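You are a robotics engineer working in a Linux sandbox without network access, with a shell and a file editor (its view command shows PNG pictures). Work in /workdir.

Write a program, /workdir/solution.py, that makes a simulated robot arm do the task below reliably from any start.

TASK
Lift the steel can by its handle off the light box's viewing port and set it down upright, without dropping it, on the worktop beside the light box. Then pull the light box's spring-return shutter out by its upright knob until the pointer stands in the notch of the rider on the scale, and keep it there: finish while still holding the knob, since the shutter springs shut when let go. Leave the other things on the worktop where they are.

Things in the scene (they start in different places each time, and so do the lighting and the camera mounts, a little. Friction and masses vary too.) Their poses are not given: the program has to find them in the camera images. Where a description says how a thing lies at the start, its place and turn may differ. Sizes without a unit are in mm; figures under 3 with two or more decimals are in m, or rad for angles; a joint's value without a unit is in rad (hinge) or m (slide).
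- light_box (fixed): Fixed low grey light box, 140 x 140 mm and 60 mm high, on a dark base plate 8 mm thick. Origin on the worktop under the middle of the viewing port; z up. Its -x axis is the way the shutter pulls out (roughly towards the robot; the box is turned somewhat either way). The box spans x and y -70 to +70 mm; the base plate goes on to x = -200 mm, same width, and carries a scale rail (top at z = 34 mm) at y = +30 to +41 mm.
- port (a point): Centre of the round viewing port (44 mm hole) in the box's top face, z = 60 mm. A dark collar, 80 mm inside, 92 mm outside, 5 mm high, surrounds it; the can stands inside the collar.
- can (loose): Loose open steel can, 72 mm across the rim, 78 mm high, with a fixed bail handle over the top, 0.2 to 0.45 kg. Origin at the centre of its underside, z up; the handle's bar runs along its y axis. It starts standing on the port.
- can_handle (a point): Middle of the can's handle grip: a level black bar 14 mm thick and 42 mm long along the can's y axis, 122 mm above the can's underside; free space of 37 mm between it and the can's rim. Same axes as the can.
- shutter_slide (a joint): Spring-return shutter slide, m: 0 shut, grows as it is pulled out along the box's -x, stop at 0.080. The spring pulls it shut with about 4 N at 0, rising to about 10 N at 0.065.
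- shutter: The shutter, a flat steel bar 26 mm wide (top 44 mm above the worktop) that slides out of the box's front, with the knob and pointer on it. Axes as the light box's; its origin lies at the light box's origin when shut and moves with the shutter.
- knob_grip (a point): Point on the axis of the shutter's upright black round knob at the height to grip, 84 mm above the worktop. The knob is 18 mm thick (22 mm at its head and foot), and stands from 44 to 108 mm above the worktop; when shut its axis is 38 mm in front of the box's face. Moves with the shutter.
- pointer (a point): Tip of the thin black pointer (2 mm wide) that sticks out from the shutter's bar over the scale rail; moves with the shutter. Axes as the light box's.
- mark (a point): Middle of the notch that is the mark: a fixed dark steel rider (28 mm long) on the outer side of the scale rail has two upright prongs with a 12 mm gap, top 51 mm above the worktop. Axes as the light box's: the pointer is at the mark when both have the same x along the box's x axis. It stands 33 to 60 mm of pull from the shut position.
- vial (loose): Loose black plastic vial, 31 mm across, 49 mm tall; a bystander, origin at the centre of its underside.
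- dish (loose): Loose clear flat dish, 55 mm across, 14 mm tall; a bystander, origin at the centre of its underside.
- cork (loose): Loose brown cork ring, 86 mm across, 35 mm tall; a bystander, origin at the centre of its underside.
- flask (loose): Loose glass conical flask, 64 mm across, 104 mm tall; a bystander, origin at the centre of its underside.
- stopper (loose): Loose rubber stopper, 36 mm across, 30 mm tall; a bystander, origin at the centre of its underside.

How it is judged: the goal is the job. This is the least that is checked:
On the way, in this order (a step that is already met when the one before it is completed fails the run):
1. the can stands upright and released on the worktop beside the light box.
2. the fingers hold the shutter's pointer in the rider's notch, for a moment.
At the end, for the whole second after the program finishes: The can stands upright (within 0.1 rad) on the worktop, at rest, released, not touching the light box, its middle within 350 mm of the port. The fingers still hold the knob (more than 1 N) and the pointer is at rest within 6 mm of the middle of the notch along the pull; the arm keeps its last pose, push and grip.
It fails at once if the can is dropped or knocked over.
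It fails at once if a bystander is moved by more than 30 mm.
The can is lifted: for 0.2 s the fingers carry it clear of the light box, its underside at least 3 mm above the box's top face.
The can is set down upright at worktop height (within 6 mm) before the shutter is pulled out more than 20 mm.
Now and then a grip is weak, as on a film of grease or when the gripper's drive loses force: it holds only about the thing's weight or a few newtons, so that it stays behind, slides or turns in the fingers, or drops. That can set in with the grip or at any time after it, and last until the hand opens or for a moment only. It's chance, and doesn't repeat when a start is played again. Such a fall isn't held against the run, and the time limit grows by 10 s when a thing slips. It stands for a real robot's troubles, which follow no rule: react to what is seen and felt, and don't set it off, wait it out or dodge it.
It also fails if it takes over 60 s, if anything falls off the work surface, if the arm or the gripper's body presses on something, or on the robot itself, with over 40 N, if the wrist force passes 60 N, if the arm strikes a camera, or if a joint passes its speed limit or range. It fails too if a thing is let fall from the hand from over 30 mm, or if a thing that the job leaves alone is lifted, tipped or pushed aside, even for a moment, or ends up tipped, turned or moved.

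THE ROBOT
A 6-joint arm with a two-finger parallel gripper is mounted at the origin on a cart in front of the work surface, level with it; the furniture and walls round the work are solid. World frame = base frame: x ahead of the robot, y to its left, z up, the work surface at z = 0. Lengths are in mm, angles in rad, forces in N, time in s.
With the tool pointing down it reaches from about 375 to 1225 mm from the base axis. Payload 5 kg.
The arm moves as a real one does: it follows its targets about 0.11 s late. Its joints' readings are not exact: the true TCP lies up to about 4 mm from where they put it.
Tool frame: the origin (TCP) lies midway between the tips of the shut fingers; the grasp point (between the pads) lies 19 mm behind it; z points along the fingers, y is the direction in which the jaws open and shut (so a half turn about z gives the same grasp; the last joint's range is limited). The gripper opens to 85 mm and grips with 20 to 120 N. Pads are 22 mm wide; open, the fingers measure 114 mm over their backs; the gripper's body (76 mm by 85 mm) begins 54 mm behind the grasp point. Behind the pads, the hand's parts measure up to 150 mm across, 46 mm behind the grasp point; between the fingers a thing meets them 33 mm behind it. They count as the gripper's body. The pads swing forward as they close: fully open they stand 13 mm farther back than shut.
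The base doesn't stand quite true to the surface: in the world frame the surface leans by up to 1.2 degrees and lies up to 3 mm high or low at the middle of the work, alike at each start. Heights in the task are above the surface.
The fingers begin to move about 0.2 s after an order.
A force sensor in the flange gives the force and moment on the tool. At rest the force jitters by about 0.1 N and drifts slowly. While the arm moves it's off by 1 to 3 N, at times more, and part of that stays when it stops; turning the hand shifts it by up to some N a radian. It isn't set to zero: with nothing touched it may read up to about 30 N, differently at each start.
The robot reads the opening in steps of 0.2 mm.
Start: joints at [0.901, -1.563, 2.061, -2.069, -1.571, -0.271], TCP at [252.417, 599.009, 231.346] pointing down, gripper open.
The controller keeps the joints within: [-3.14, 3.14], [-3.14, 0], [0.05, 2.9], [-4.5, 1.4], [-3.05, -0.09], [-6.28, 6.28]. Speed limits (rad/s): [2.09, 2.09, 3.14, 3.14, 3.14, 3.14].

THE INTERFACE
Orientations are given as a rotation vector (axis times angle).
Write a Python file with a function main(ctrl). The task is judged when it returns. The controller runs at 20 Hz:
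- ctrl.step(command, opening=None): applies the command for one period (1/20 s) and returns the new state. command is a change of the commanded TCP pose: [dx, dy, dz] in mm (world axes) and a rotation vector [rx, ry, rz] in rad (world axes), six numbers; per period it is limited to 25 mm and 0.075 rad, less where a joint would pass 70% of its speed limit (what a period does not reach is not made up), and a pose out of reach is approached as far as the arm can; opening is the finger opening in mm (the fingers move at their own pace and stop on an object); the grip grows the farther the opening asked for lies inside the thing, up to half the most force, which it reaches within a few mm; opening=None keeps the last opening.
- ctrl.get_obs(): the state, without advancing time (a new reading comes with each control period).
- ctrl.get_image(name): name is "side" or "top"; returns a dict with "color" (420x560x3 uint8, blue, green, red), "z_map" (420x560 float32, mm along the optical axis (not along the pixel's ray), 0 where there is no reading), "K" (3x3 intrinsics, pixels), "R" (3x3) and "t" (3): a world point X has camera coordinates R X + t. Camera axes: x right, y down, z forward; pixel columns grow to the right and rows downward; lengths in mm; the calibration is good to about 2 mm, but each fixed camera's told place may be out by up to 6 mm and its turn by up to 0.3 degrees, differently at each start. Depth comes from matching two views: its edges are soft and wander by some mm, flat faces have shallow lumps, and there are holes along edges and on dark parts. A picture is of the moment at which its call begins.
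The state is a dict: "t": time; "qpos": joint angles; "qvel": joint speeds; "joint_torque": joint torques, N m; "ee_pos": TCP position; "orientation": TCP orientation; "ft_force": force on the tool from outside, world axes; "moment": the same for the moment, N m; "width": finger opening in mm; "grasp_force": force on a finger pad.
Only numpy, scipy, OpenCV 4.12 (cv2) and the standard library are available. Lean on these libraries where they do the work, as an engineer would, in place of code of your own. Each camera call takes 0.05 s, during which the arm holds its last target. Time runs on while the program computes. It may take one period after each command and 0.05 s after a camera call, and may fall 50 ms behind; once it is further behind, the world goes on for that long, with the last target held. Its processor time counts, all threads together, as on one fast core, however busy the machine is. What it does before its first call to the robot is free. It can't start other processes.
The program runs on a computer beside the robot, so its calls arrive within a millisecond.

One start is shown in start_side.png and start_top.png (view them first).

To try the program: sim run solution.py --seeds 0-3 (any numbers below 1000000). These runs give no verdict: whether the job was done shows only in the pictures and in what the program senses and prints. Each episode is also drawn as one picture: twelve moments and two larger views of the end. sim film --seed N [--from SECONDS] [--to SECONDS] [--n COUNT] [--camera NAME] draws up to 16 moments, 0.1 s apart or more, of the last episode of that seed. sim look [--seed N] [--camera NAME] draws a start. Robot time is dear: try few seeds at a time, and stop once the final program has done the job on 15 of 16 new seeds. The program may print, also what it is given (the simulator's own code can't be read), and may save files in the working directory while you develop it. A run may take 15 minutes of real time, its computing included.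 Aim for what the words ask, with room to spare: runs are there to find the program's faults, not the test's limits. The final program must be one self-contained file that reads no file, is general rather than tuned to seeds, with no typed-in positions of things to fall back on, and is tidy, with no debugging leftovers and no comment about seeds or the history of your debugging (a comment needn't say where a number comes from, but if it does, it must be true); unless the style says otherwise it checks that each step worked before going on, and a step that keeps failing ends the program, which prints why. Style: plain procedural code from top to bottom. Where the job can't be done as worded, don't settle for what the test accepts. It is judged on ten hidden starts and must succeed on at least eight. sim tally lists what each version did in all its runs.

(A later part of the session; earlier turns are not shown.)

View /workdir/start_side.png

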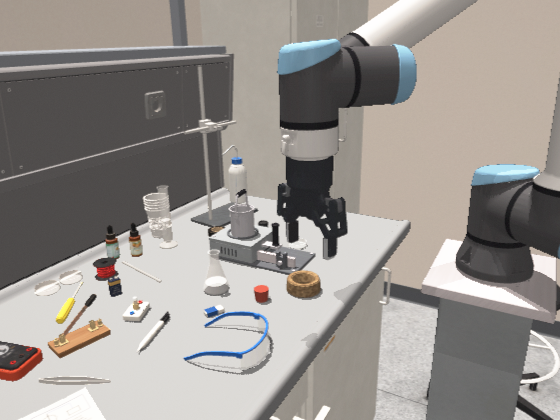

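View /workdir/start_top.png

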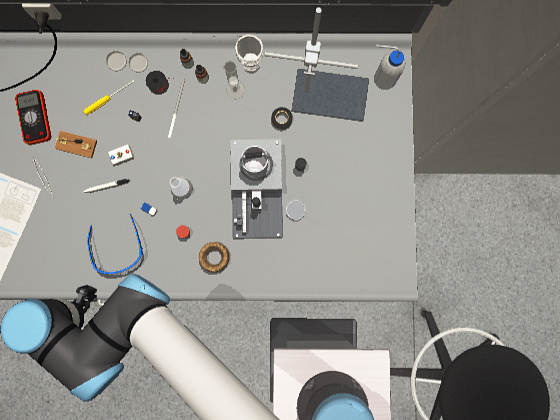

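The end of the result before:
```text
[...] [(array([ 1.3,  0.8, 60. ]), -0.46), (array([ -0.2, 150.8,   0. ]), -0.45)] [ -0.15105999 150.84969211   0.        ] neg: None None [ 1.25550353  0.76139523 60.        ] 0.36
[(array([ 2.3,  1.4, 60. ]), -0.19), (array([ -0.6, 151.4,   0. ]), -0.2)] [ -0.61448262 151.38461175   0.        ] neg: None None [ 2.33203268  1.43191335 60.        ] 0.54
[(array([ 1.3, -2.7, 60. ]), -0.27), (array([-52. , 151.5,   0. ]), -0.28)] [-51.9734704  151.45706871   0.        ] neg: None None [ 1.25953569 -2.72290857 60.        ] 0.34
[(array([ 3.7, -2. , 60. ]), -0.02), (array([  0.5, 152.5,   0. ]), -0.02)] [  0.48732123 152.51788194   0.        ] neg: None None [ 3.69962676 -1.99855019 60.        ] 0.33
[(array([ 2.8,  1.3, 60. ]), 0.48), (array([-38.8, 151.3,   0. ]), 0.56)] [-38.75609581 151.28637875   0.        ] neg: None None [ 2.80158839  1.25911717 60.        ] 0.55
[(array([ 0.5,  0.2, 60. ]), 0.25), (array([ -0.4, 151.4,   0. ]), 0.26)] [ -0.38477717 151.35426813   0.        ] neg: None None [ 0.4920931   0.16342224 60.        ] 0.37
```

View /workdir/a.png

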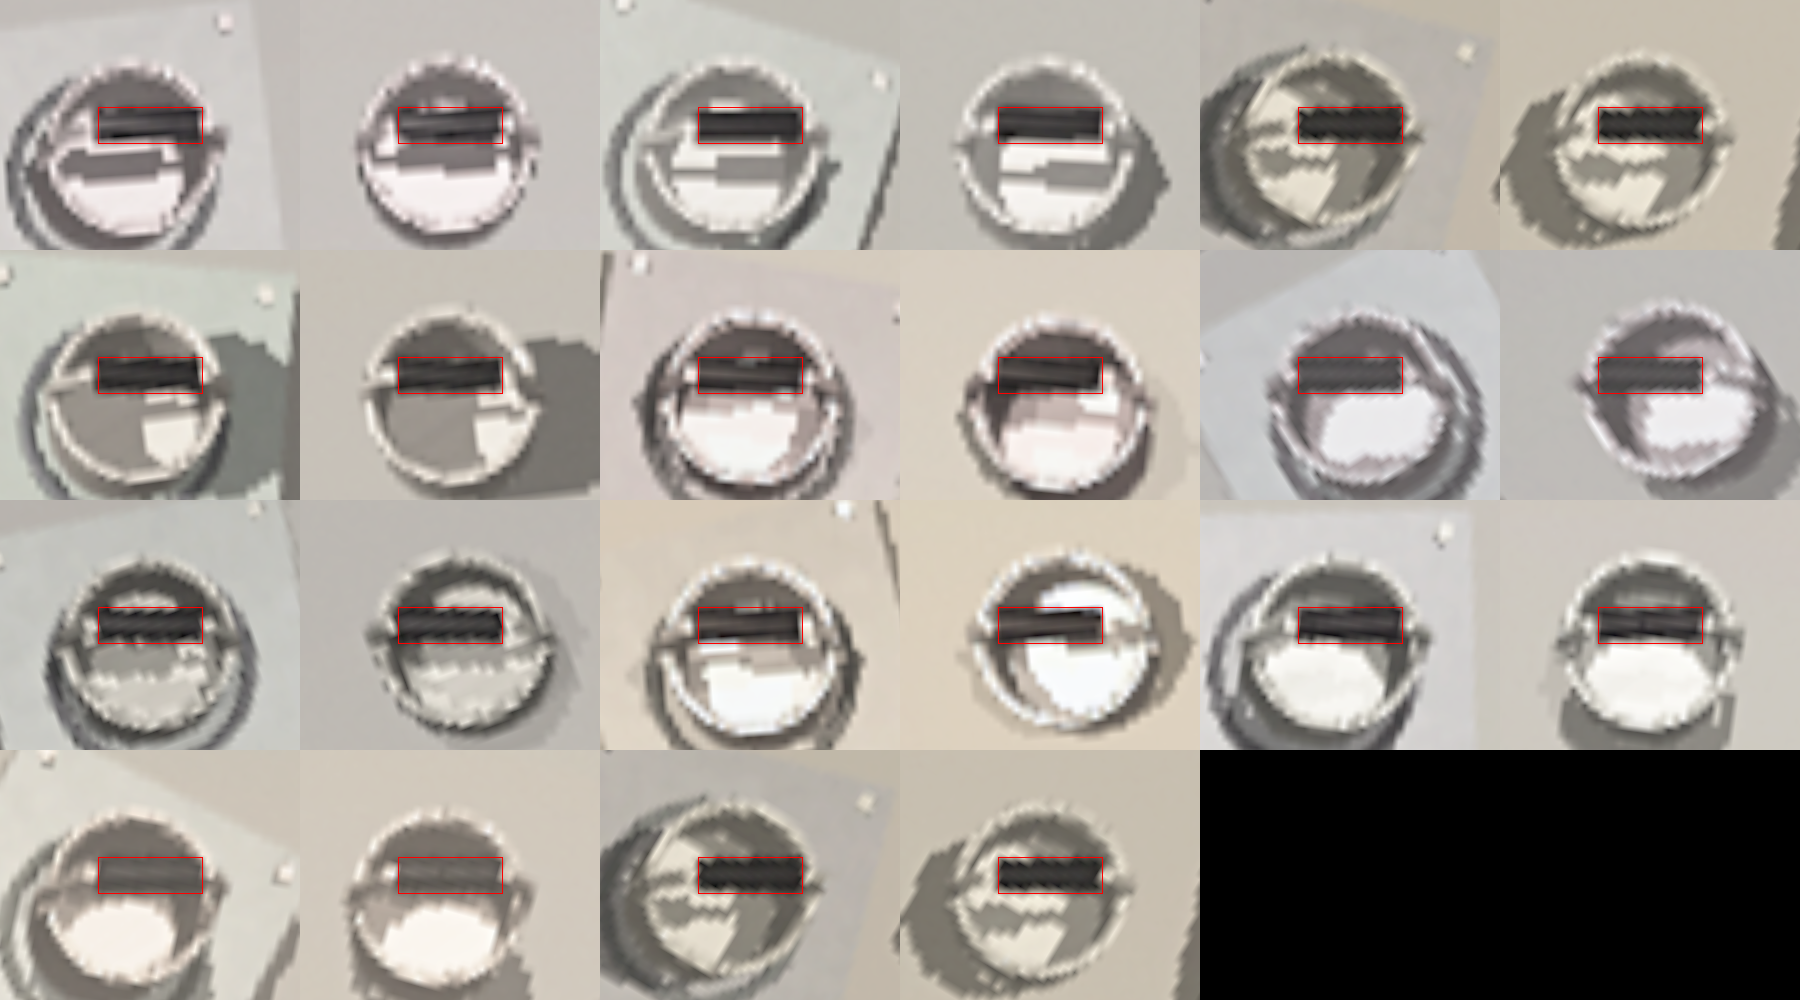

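```bash
cd /workdir; sim run solution.py --seeds 200-207 | grep -v -e drawn -e printed
```

```text
seed 200: ran (34.13 s, 1.38 s of it while the program computed)
  peaks (forces smoothed over 0.04 s; joint_speed as a share of its limit): {'wrist_N': 19.25, 'joint_speed': 0.49}
    Done: the can is on the worktop and the shutter is held 44.3 mm out.
seed 201: ran (40.67 s, 0.77 s of it while the program computed)
  peaks (forces smoothed over 0.04 s; joint_speed as a share of its limit): {'wrist_N': 17.75, 'joint_speed': 0.43}
    The grip on the can failed.
    Done: the can is on the worktop and the shutter is held 41.5 mm out.
seed 202: ran (34.95 s, 1.5 s of it while the program computed)
  peaks (forces smoothed over 0.04 s; joint_speed as a share of its limit): {'wrist_N': 17.09, 'joint_speed': 0.45}
    Done: the can is on the worktop and the shutter is held 51.4 mm out.
seed 203: ran (36.67 s, 1.12 s of it while the program computed)
  peaks (forces smoothed over 0.04 s; joint_speed as a share of its limit): {'wrist_N': 14.53, 'joint_speed': 0.47}
    Done: the can is on the worktop and the shutter is held 52.1 mm out.
seed 204: ran (33.91 s, 0.86 s of it while the program computed)
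  peaks (forces smoothed over 0.04 s; joint_speed as a share of its limit): {'wrist_N': 13.94, 'joint_speed': 0.48}
    Done: the can is on the worktop and the shutter is held 60.0 mm out.
seed 205: ran (34.83 s, 0.92 s of it while the program computed)
  peaks (forces smoothed over 0.04 s; joint_speed as a share of its limit): {'wrist_N': 14.62, 'joint_speed': 0.43}
    Done: the can is on the worktop and the shutter is held 49.2 mm out.
seed 206: ran (34.72 s, 0.82 s of it while the program computed)
  peaks (forces smoothed over 0.04 s; joint_speed as a share of its limit): {'wrist_N': 16.87, 'joint_speed': 0.43}
    Done: the can is on the worktop and the shutter is held 34.3 mm out.
seed 207: ran (35.09 s, 0.89 s of it while the program computed)
  peaks (forces smoothed over 0.04 s; joint_speed as a share of its limit): {'wrist_N': 14.96, 'joint_speed': 0.45}
    Done: the can is on the worktop and the shutter is held 37.0 mm out.
8 run
```

```bash
cd /workdir; sim run solution.py --seeds 208-215 | grep -v -e drawn -e printed; python3 - <<'E'
import cv2,glob,numpy as np
T=[];S=[]
for s in range(200,216):
    im=cv2.imread(glob.glob(f'pics/film_*_{s}.png')[0])
    T.append(cv2.resize(im[760:1000,140:440],None,fx=1.6,fy=1.6,interpolation=cv2.INTER_CUBIC));S.append(cv2.resize(im[850:1020,780:1000],None,fx=2.2,fy=2.2,interpolation=cv2.INTER_CUBIC))
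for n,R in(('a',T),('b',S)): cv2.imwrite(n+'.png',(255*(np.vstack([np.hstack(R[i:i+4]) for i in range(0,16,4)])/255)**.7).astype(np.uint8))
E
```

View /workdir/a.png

View /workdir/b.png

```text
seed 208: ran (34.29 s, 0.59 s of it while the program computed)
  peaks (forces smoothed over 0.04 s; joint_speed as a share of its limit): {'wrist_N': 16.82, 'joint_speed': 0.43}
    Done: the can is on the worktop and the shutter is held 34.8 mm out.
seed 209: ran (34.5 s, 0.95 s of it while the program computed)
  peaks (forces smoothed over 0.04 s; joint_speed as a share of its limit): {'wrist_N': 15.22, 'joint_speed': 0.43}
    Done: the can is on the worktop and the shutter is held 55.8 mm out.
seed 210: ran (42.86 s, 1.16 s of it while the program computed)
  peaks (forces smoothed over 0.04 s; joint_speed as a share of its limit): {'wrist_N': 18.48, 'joint_speed': 0.47}
    The grip on the can failed.
    Done: the can is on the worktop and the shutter is held 59.2 mm out.
seed 211: ran (35.98 s, 0.92 s of it while the program computed)
  peaks (forces smoothed over 0.04 s; joint_speed as a share of its limit): {'wrist_N': 15.47, 'joint_speed': 0.43}
    Done: the can is on the worktop and the shutter is held 51.2 mm out.
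seed 212: ran (35.02 s, 1.17 s of it while the program computed)
  peaks (forces smoothed over 0.04 s; joint_speed as a share of its limit): {'wrist_N': 16.65, 'joint_speed': 0.44}
    Done: the can is on the worktop and the shutter is held 55.4 mm out.
seed 213: ran (34.25 s, 0.5 s of it while the program computed)
  peaks (forces smoothed over 0.04 s; joint_speed as a share of its limit): {'wrist_N': 14.94, 'joint_speed': 0.42}
    Done: the can is on the worktop and the shutter is held 48.5 mm out.
seed 214: ran (34.48 s, 0.78 s of it while the program computed)
  peaks (forces smoothed over 0.04 s; joint_speed as a share of its limit): {'wrist_N': 19.47, 'joint_speed': 0.44}
    Done: the can is on the worktop and the shutter is held 47.6 mm out.
seed 215: ran (35.26 s, 0.91 s of it while the program computed)
  peaks (forces smoothed over 0.04 s; joint_speed as a share of its limit): {'wrist_N': 14.24, 'joint_speed': 0.44}
    Done: the can is on the worktop and the shutter is held 44.9 mm out.
8 run
```

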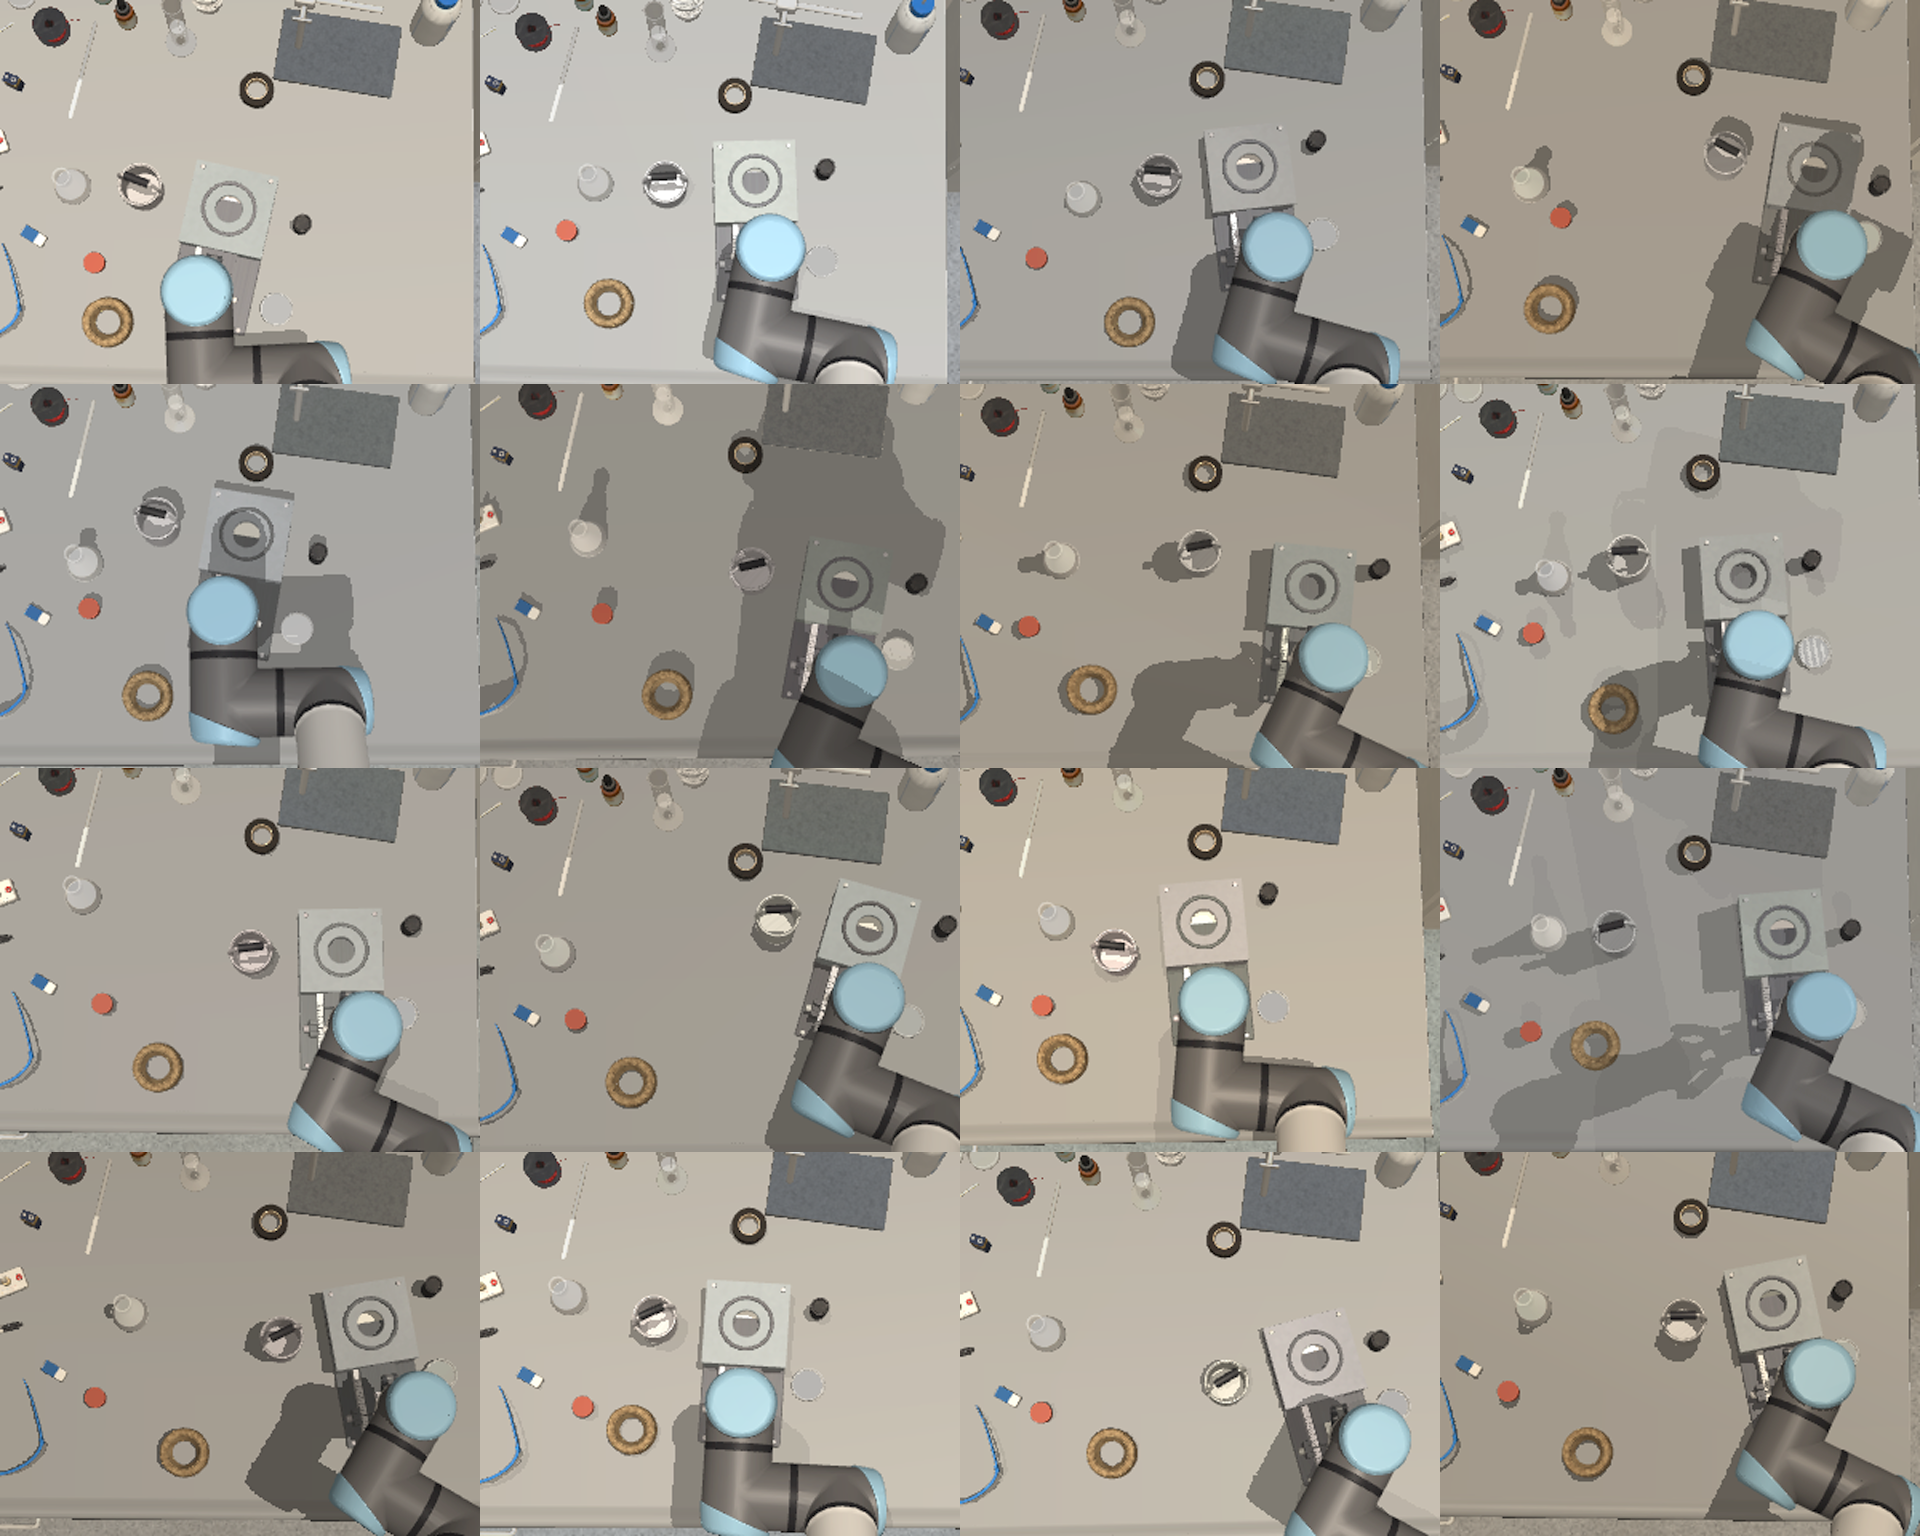

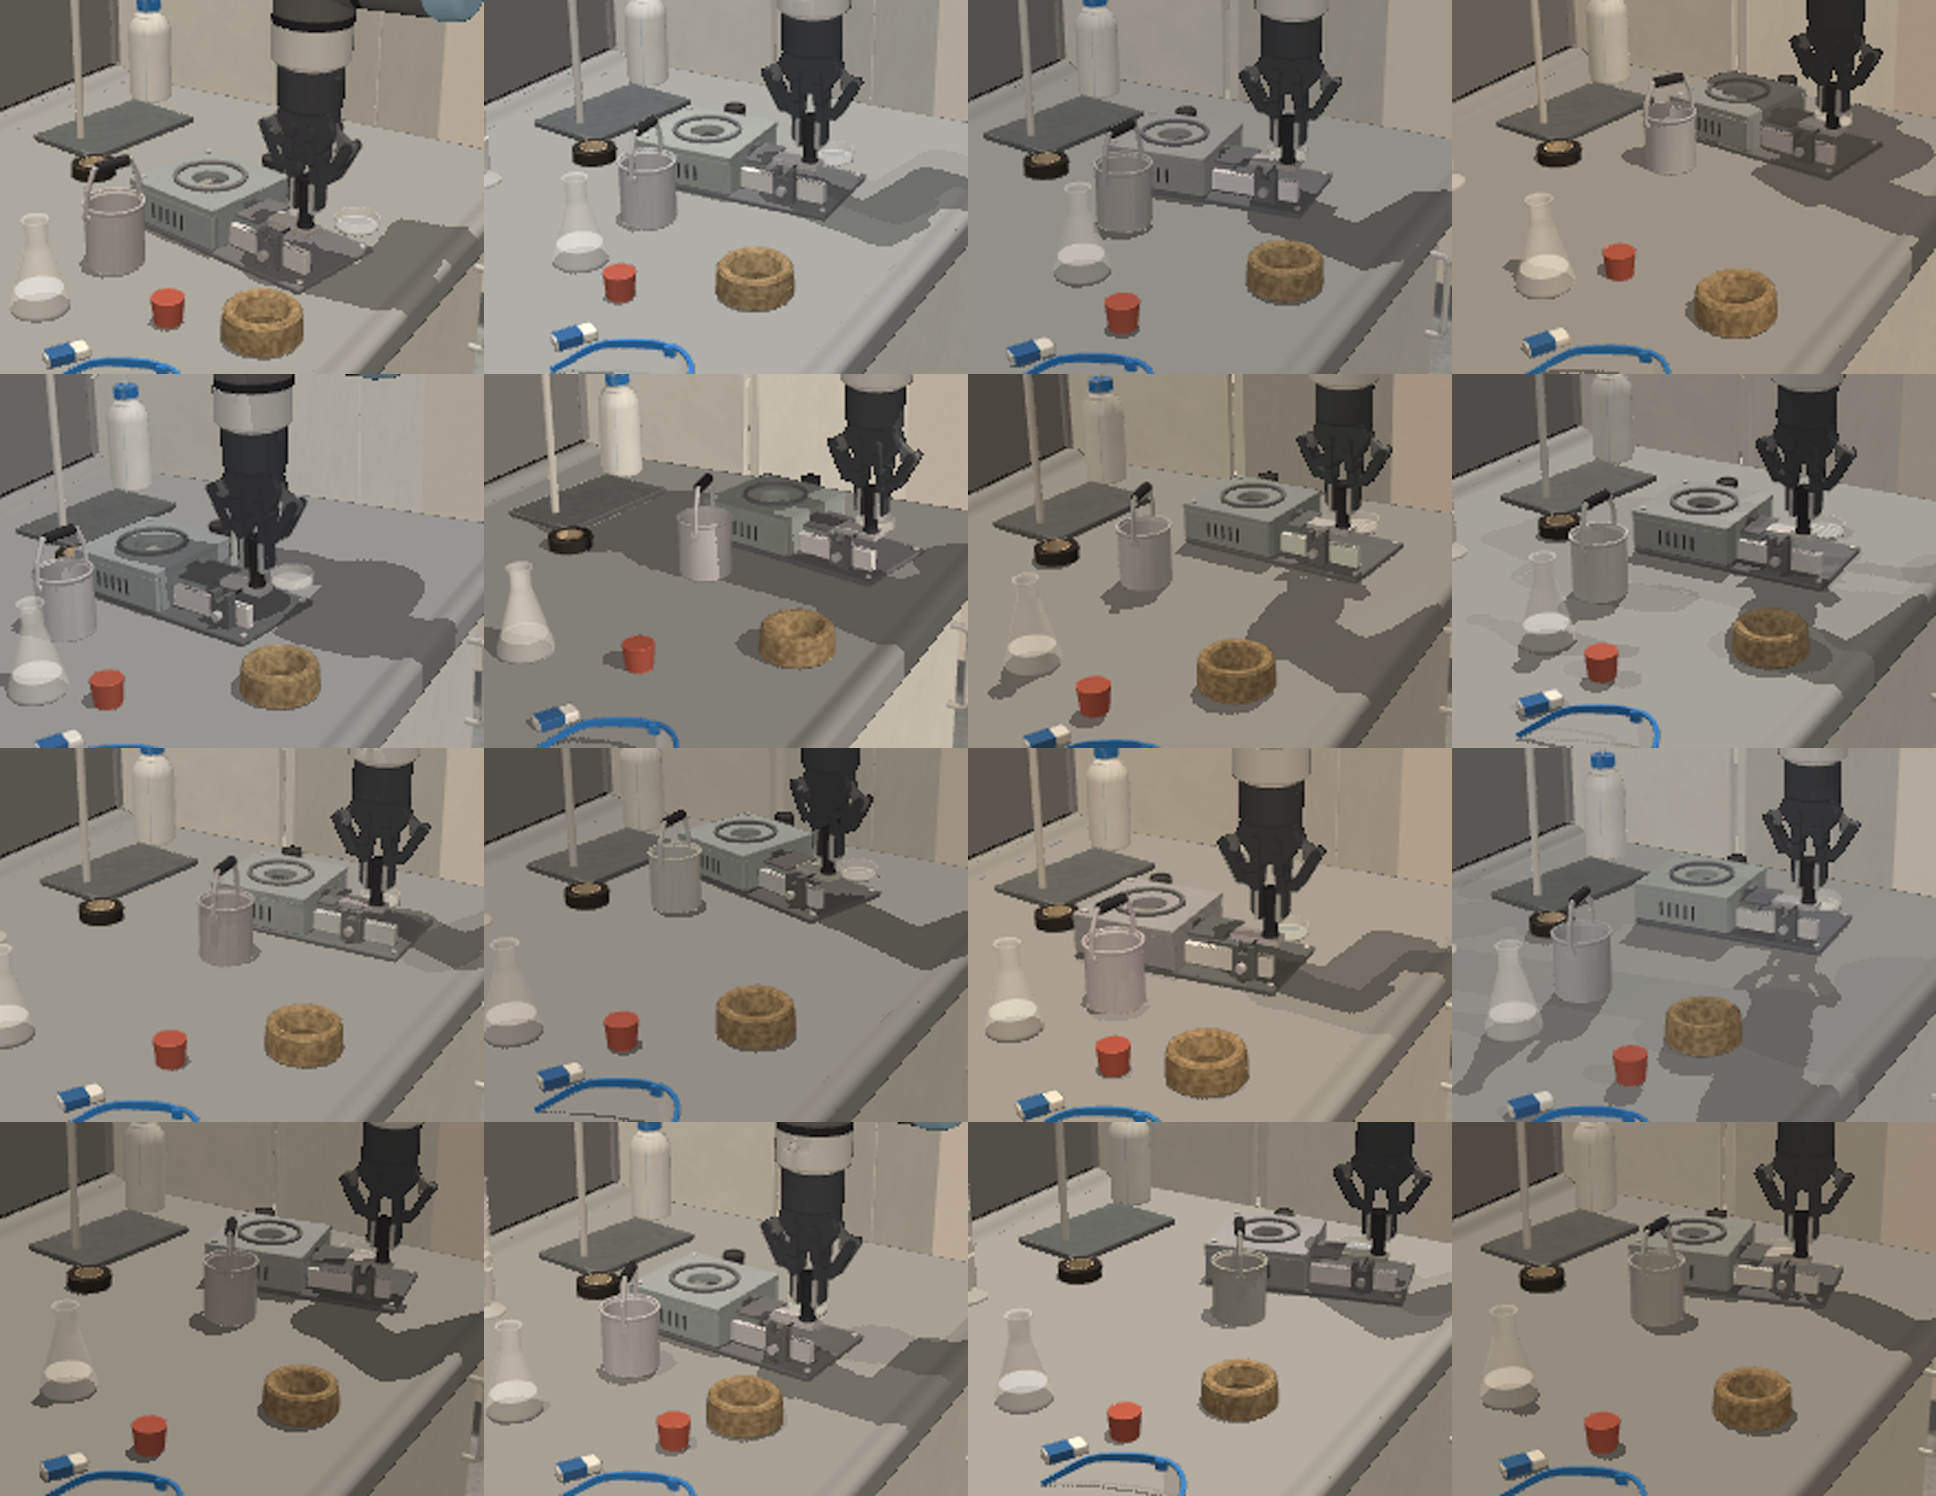

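```bash
cd /workdir; sim film --seed 201 --from 18 --to 23 --n 16; sim film --seed 210 --from 18 --to 23 --n 16; sim tally | tail -15; grep -n -i -E "print|seed|debug|open\(" solution.py; sed -n 1,55p solution.py; python3 - <<'E'
import cv2,glob,numpy as np
R=[]
for s in (201,210):
    im=cv2.imread(sorted(glob.glob(f'pics/part_*_{s}.png'))[-1])
    T=[cv2.resize(im[r*225+50:r*225+160,c*300+95:c*300+175],None,fx=3,fy=3,interpolation=cv2.INTER_CUBIC) for r in range(4) for c in range(4)]
    R+=[np.hstack(T[:8]),np.hstack(T[8:])]
cv2.imwrite('a.png',(255*(np.vstack(R)/255)**.7).astype(np.uint8))
E
```

View /workdir/a.png

```text
picture: /workdir/pics/part_1_201.png
picture: /workdir/pics/part_2_210.png
version 1, cap.py: 2 runs, on seeds 0-1; peak wrist force 0 N, highest fall 0 mm, largest shift of a thing to be left alone 0 mm
version 2, cap.py: 7 runs, on seeds 2-7,100; peak wrist force 0 N, highest fall 0 mm, largest shift of a thing to be left alone 0 mm
version 3, dev.py: 1 runs, on seeds 0; peak wrist force 63 N, highest fall 0 mm, largest shift of a thing to be left alone 0 mm
version 4, dev.py: 1 runs, on seeds 0; peak wrist force 13 N, highest fall 0 mm, largest shift of a thing to be left alone 0 mm
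version 5, dev.py: 4 runs, on seeds 0-3; peak wrist force 20 N, highest fall 0 mm, largest shift of a thing to be left alone 0 mm
version 6, dev_inj.py: 1 runs, on seeds 5; peak wrist force 18 N, highest fall 0 mm, largest shift of a thing to be left alone 0 mm
version 7, dev.py: 4 runs, on seeds 6-9; peak wrist force 19 N, highest fall 0 mm, largest shift of a thing to be left alone 0 mm
version 8, solution.py: 8 runs, on seeds 100-107; peak wrist force 22 N, highest fall 0 mm, largest shift of a thing to be left alone 0 mm
version 9, dev.py: 2 runs, on seeds 1,100; peak wrist force 19 N, highest fall 0 mm, largest shift of a thing to be left alone 0 mm
version 10, solution.py as it stands: 16 runs, on seeds 200-215; peak wrist force 20 N, highest fall 0 mm, largest shift of a thing to be left alone 0 mm
437:            print("The grip on the can failed.")
500:        print("The grip on the knob failed.")
521:        print(f"Done: the can is on the worktop and the shutter is held {pull:.1f} mm out.")
523:        print("Stopped:", failure)
"""Move the can off the light box, then pull the shutter to the mark and hold it.

The top camera finds the box, the can, the rider and a free patch of worktop.
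Three light touches then tie the camera's idea of the box to the arm's.
Units are mm, rad, N and s.  A frame is a 3x4 matrix [R | origin]; points are
in the light box's frame unless they are called world points.
"""
from types import SimpleNamespace

import cv2
import numpy as np
from scipy import ndimage, optimize, spatial
from scipy.spatial.transform import Rotation

DT = 0.05

# Shapes of the things, each in its own frame.
BOX_HALF, BOX_TOP, PLATE_FRONT, PLATE_TOP = 70, 60, -200, 8
CAN_RADIUS, RIM_HEIGHT, BAR_HEIGHT, BAR_LENGTH, BAR_WIDTH = 36, 78, 122, 42, 14
KNOB_X, KNOB_GRIP_Z, KNOB_WIDTH = -108, 84, 18
PULL_MIN, PULL_MAX = 33, 60
POINTER_X = -95              # with the shutter shut
SCREW_Y, SCREW_Z = 60, 30    # the rider's bright thumbscrew, in line with its notch

# Edges of the box: ends, direction to the brighter side, is that side certain.
BOX_EDGES = [
    ((-70, -66, 60), (-70, 66, 60), (1, 0, 0), True),
    ((70, -66, 60), (70, 66, 60), (1, 0, 0), False),
    ((-66, 70, 60), (66, 70, 60), (0, 1, 0), False),
    ((-66, -70, 60), (66, -70, 60), (0, 1, 0), False),
    ((-200, -66, 8), (-200, 66, 8), (-1, 0, 0), True),
    ((-196, 70, 8), (-90, 70, 8), (0, 1, 0), True),
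    ((-196, -70, 8), (-90, -70, 8), (0, -1, 0), True),
    ((-180, 30, 34), (-78, 30, 34), (0, 1, 0), True),
    ((-180, 41, 34), (-78, 41, 34), (0, -1, 0), True),
]

# The hand and how it is used.
PAD_HALF, PAD_CENTRE = 11, 19
BAR_DEPTH = PAD_CENTRE + 3   # fingertips below the middle of the handle's bar
TRAVEL_Z = 230               # fingertips clear the can on the box
LIFT = 35                    # clears the collar even with the bar at the fingertips
WRIST_ROOM = 120             # level distance kept from tall things
OPENING = 46
FIRM_GRIP = 15               # least force on a pad that counts as holding
TRIES = 4


class Failure(Exception):
    """A step did not work and the job cannot go on."""


# ---------------------------------------------------------------- geometry

def to_world(frame, points):
```

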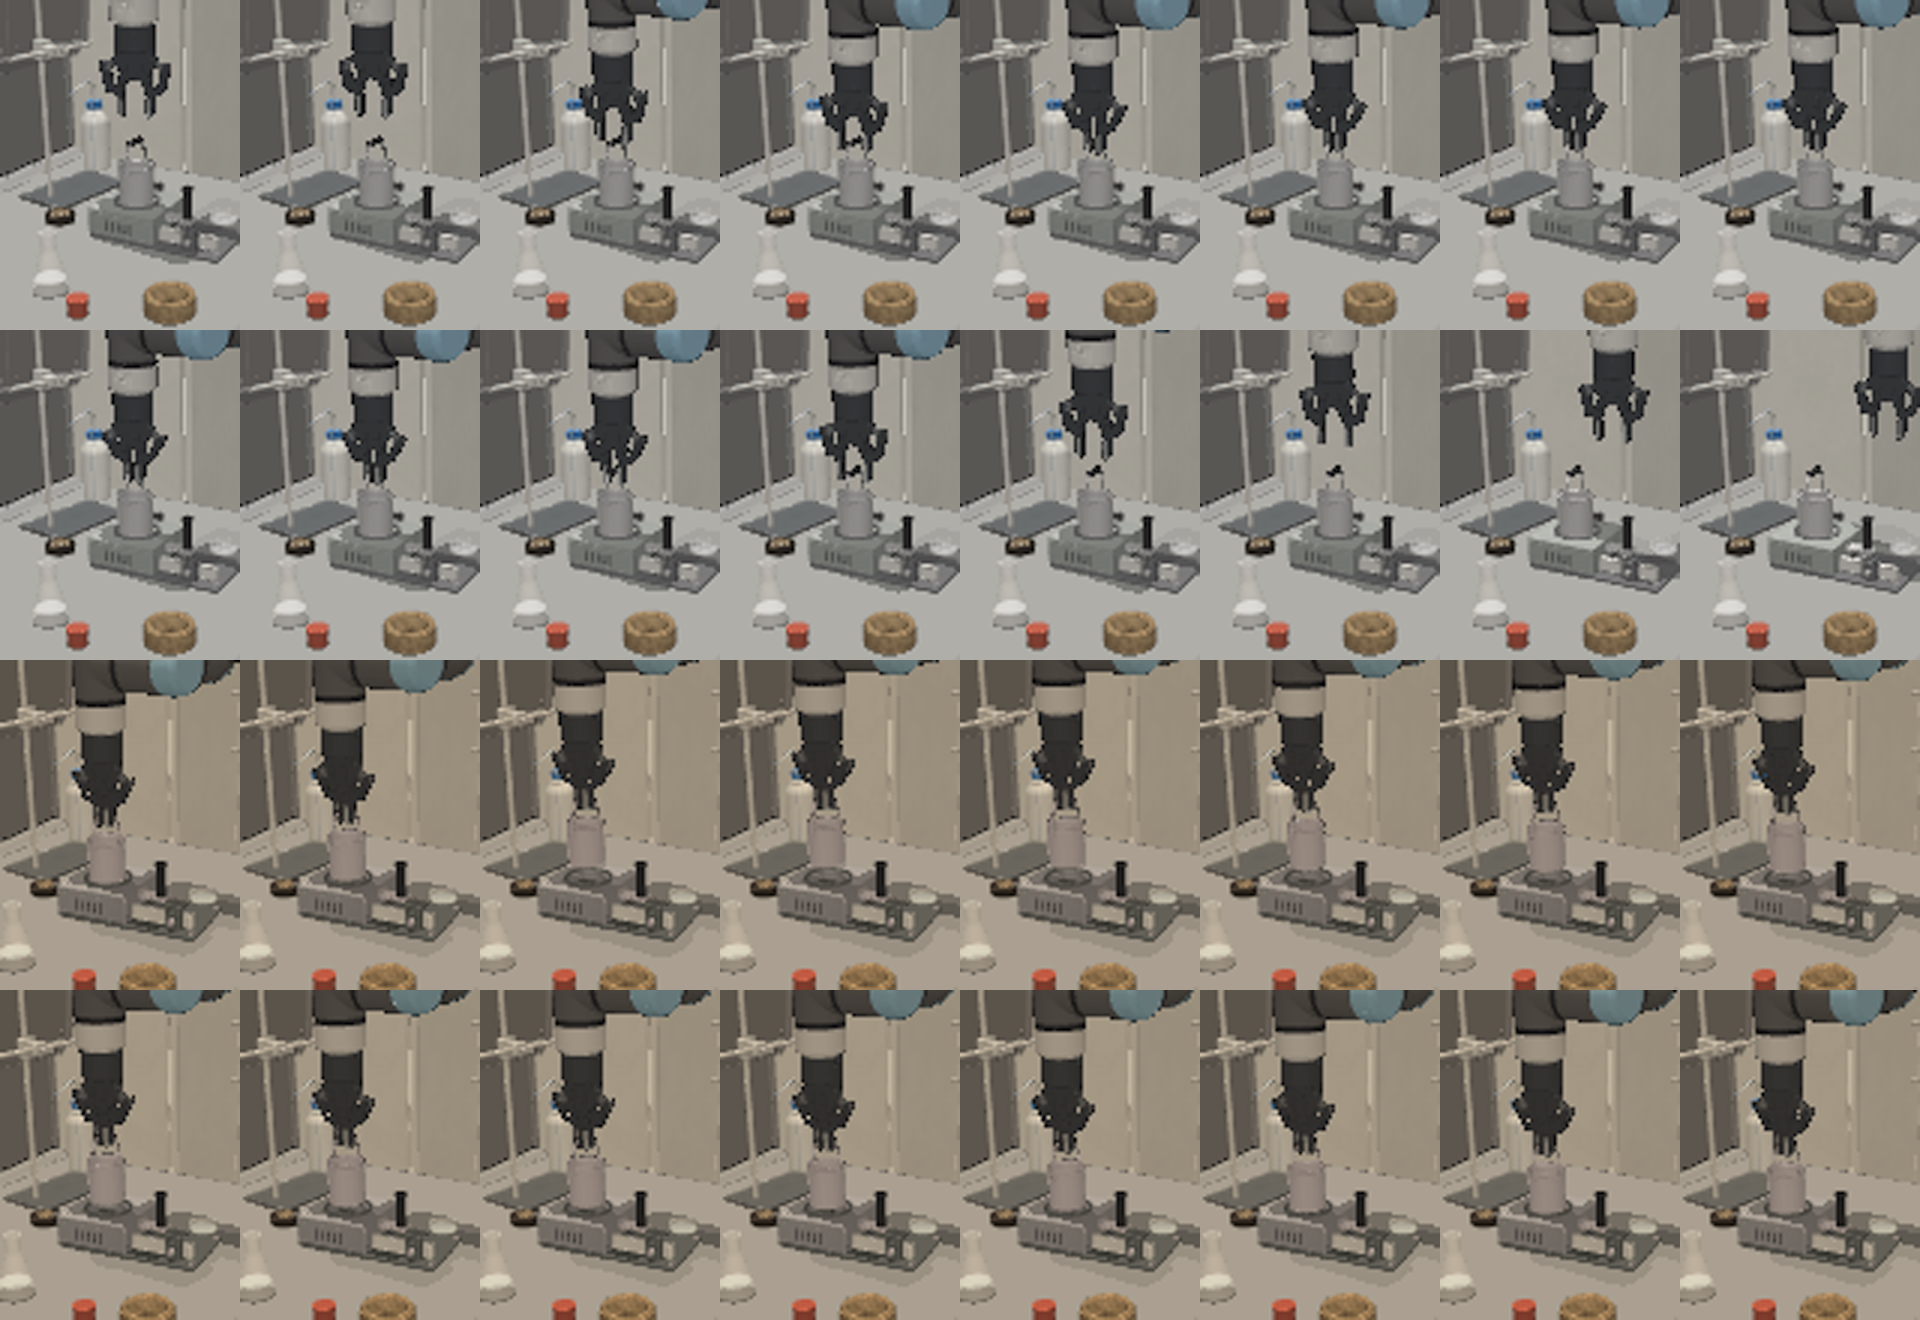

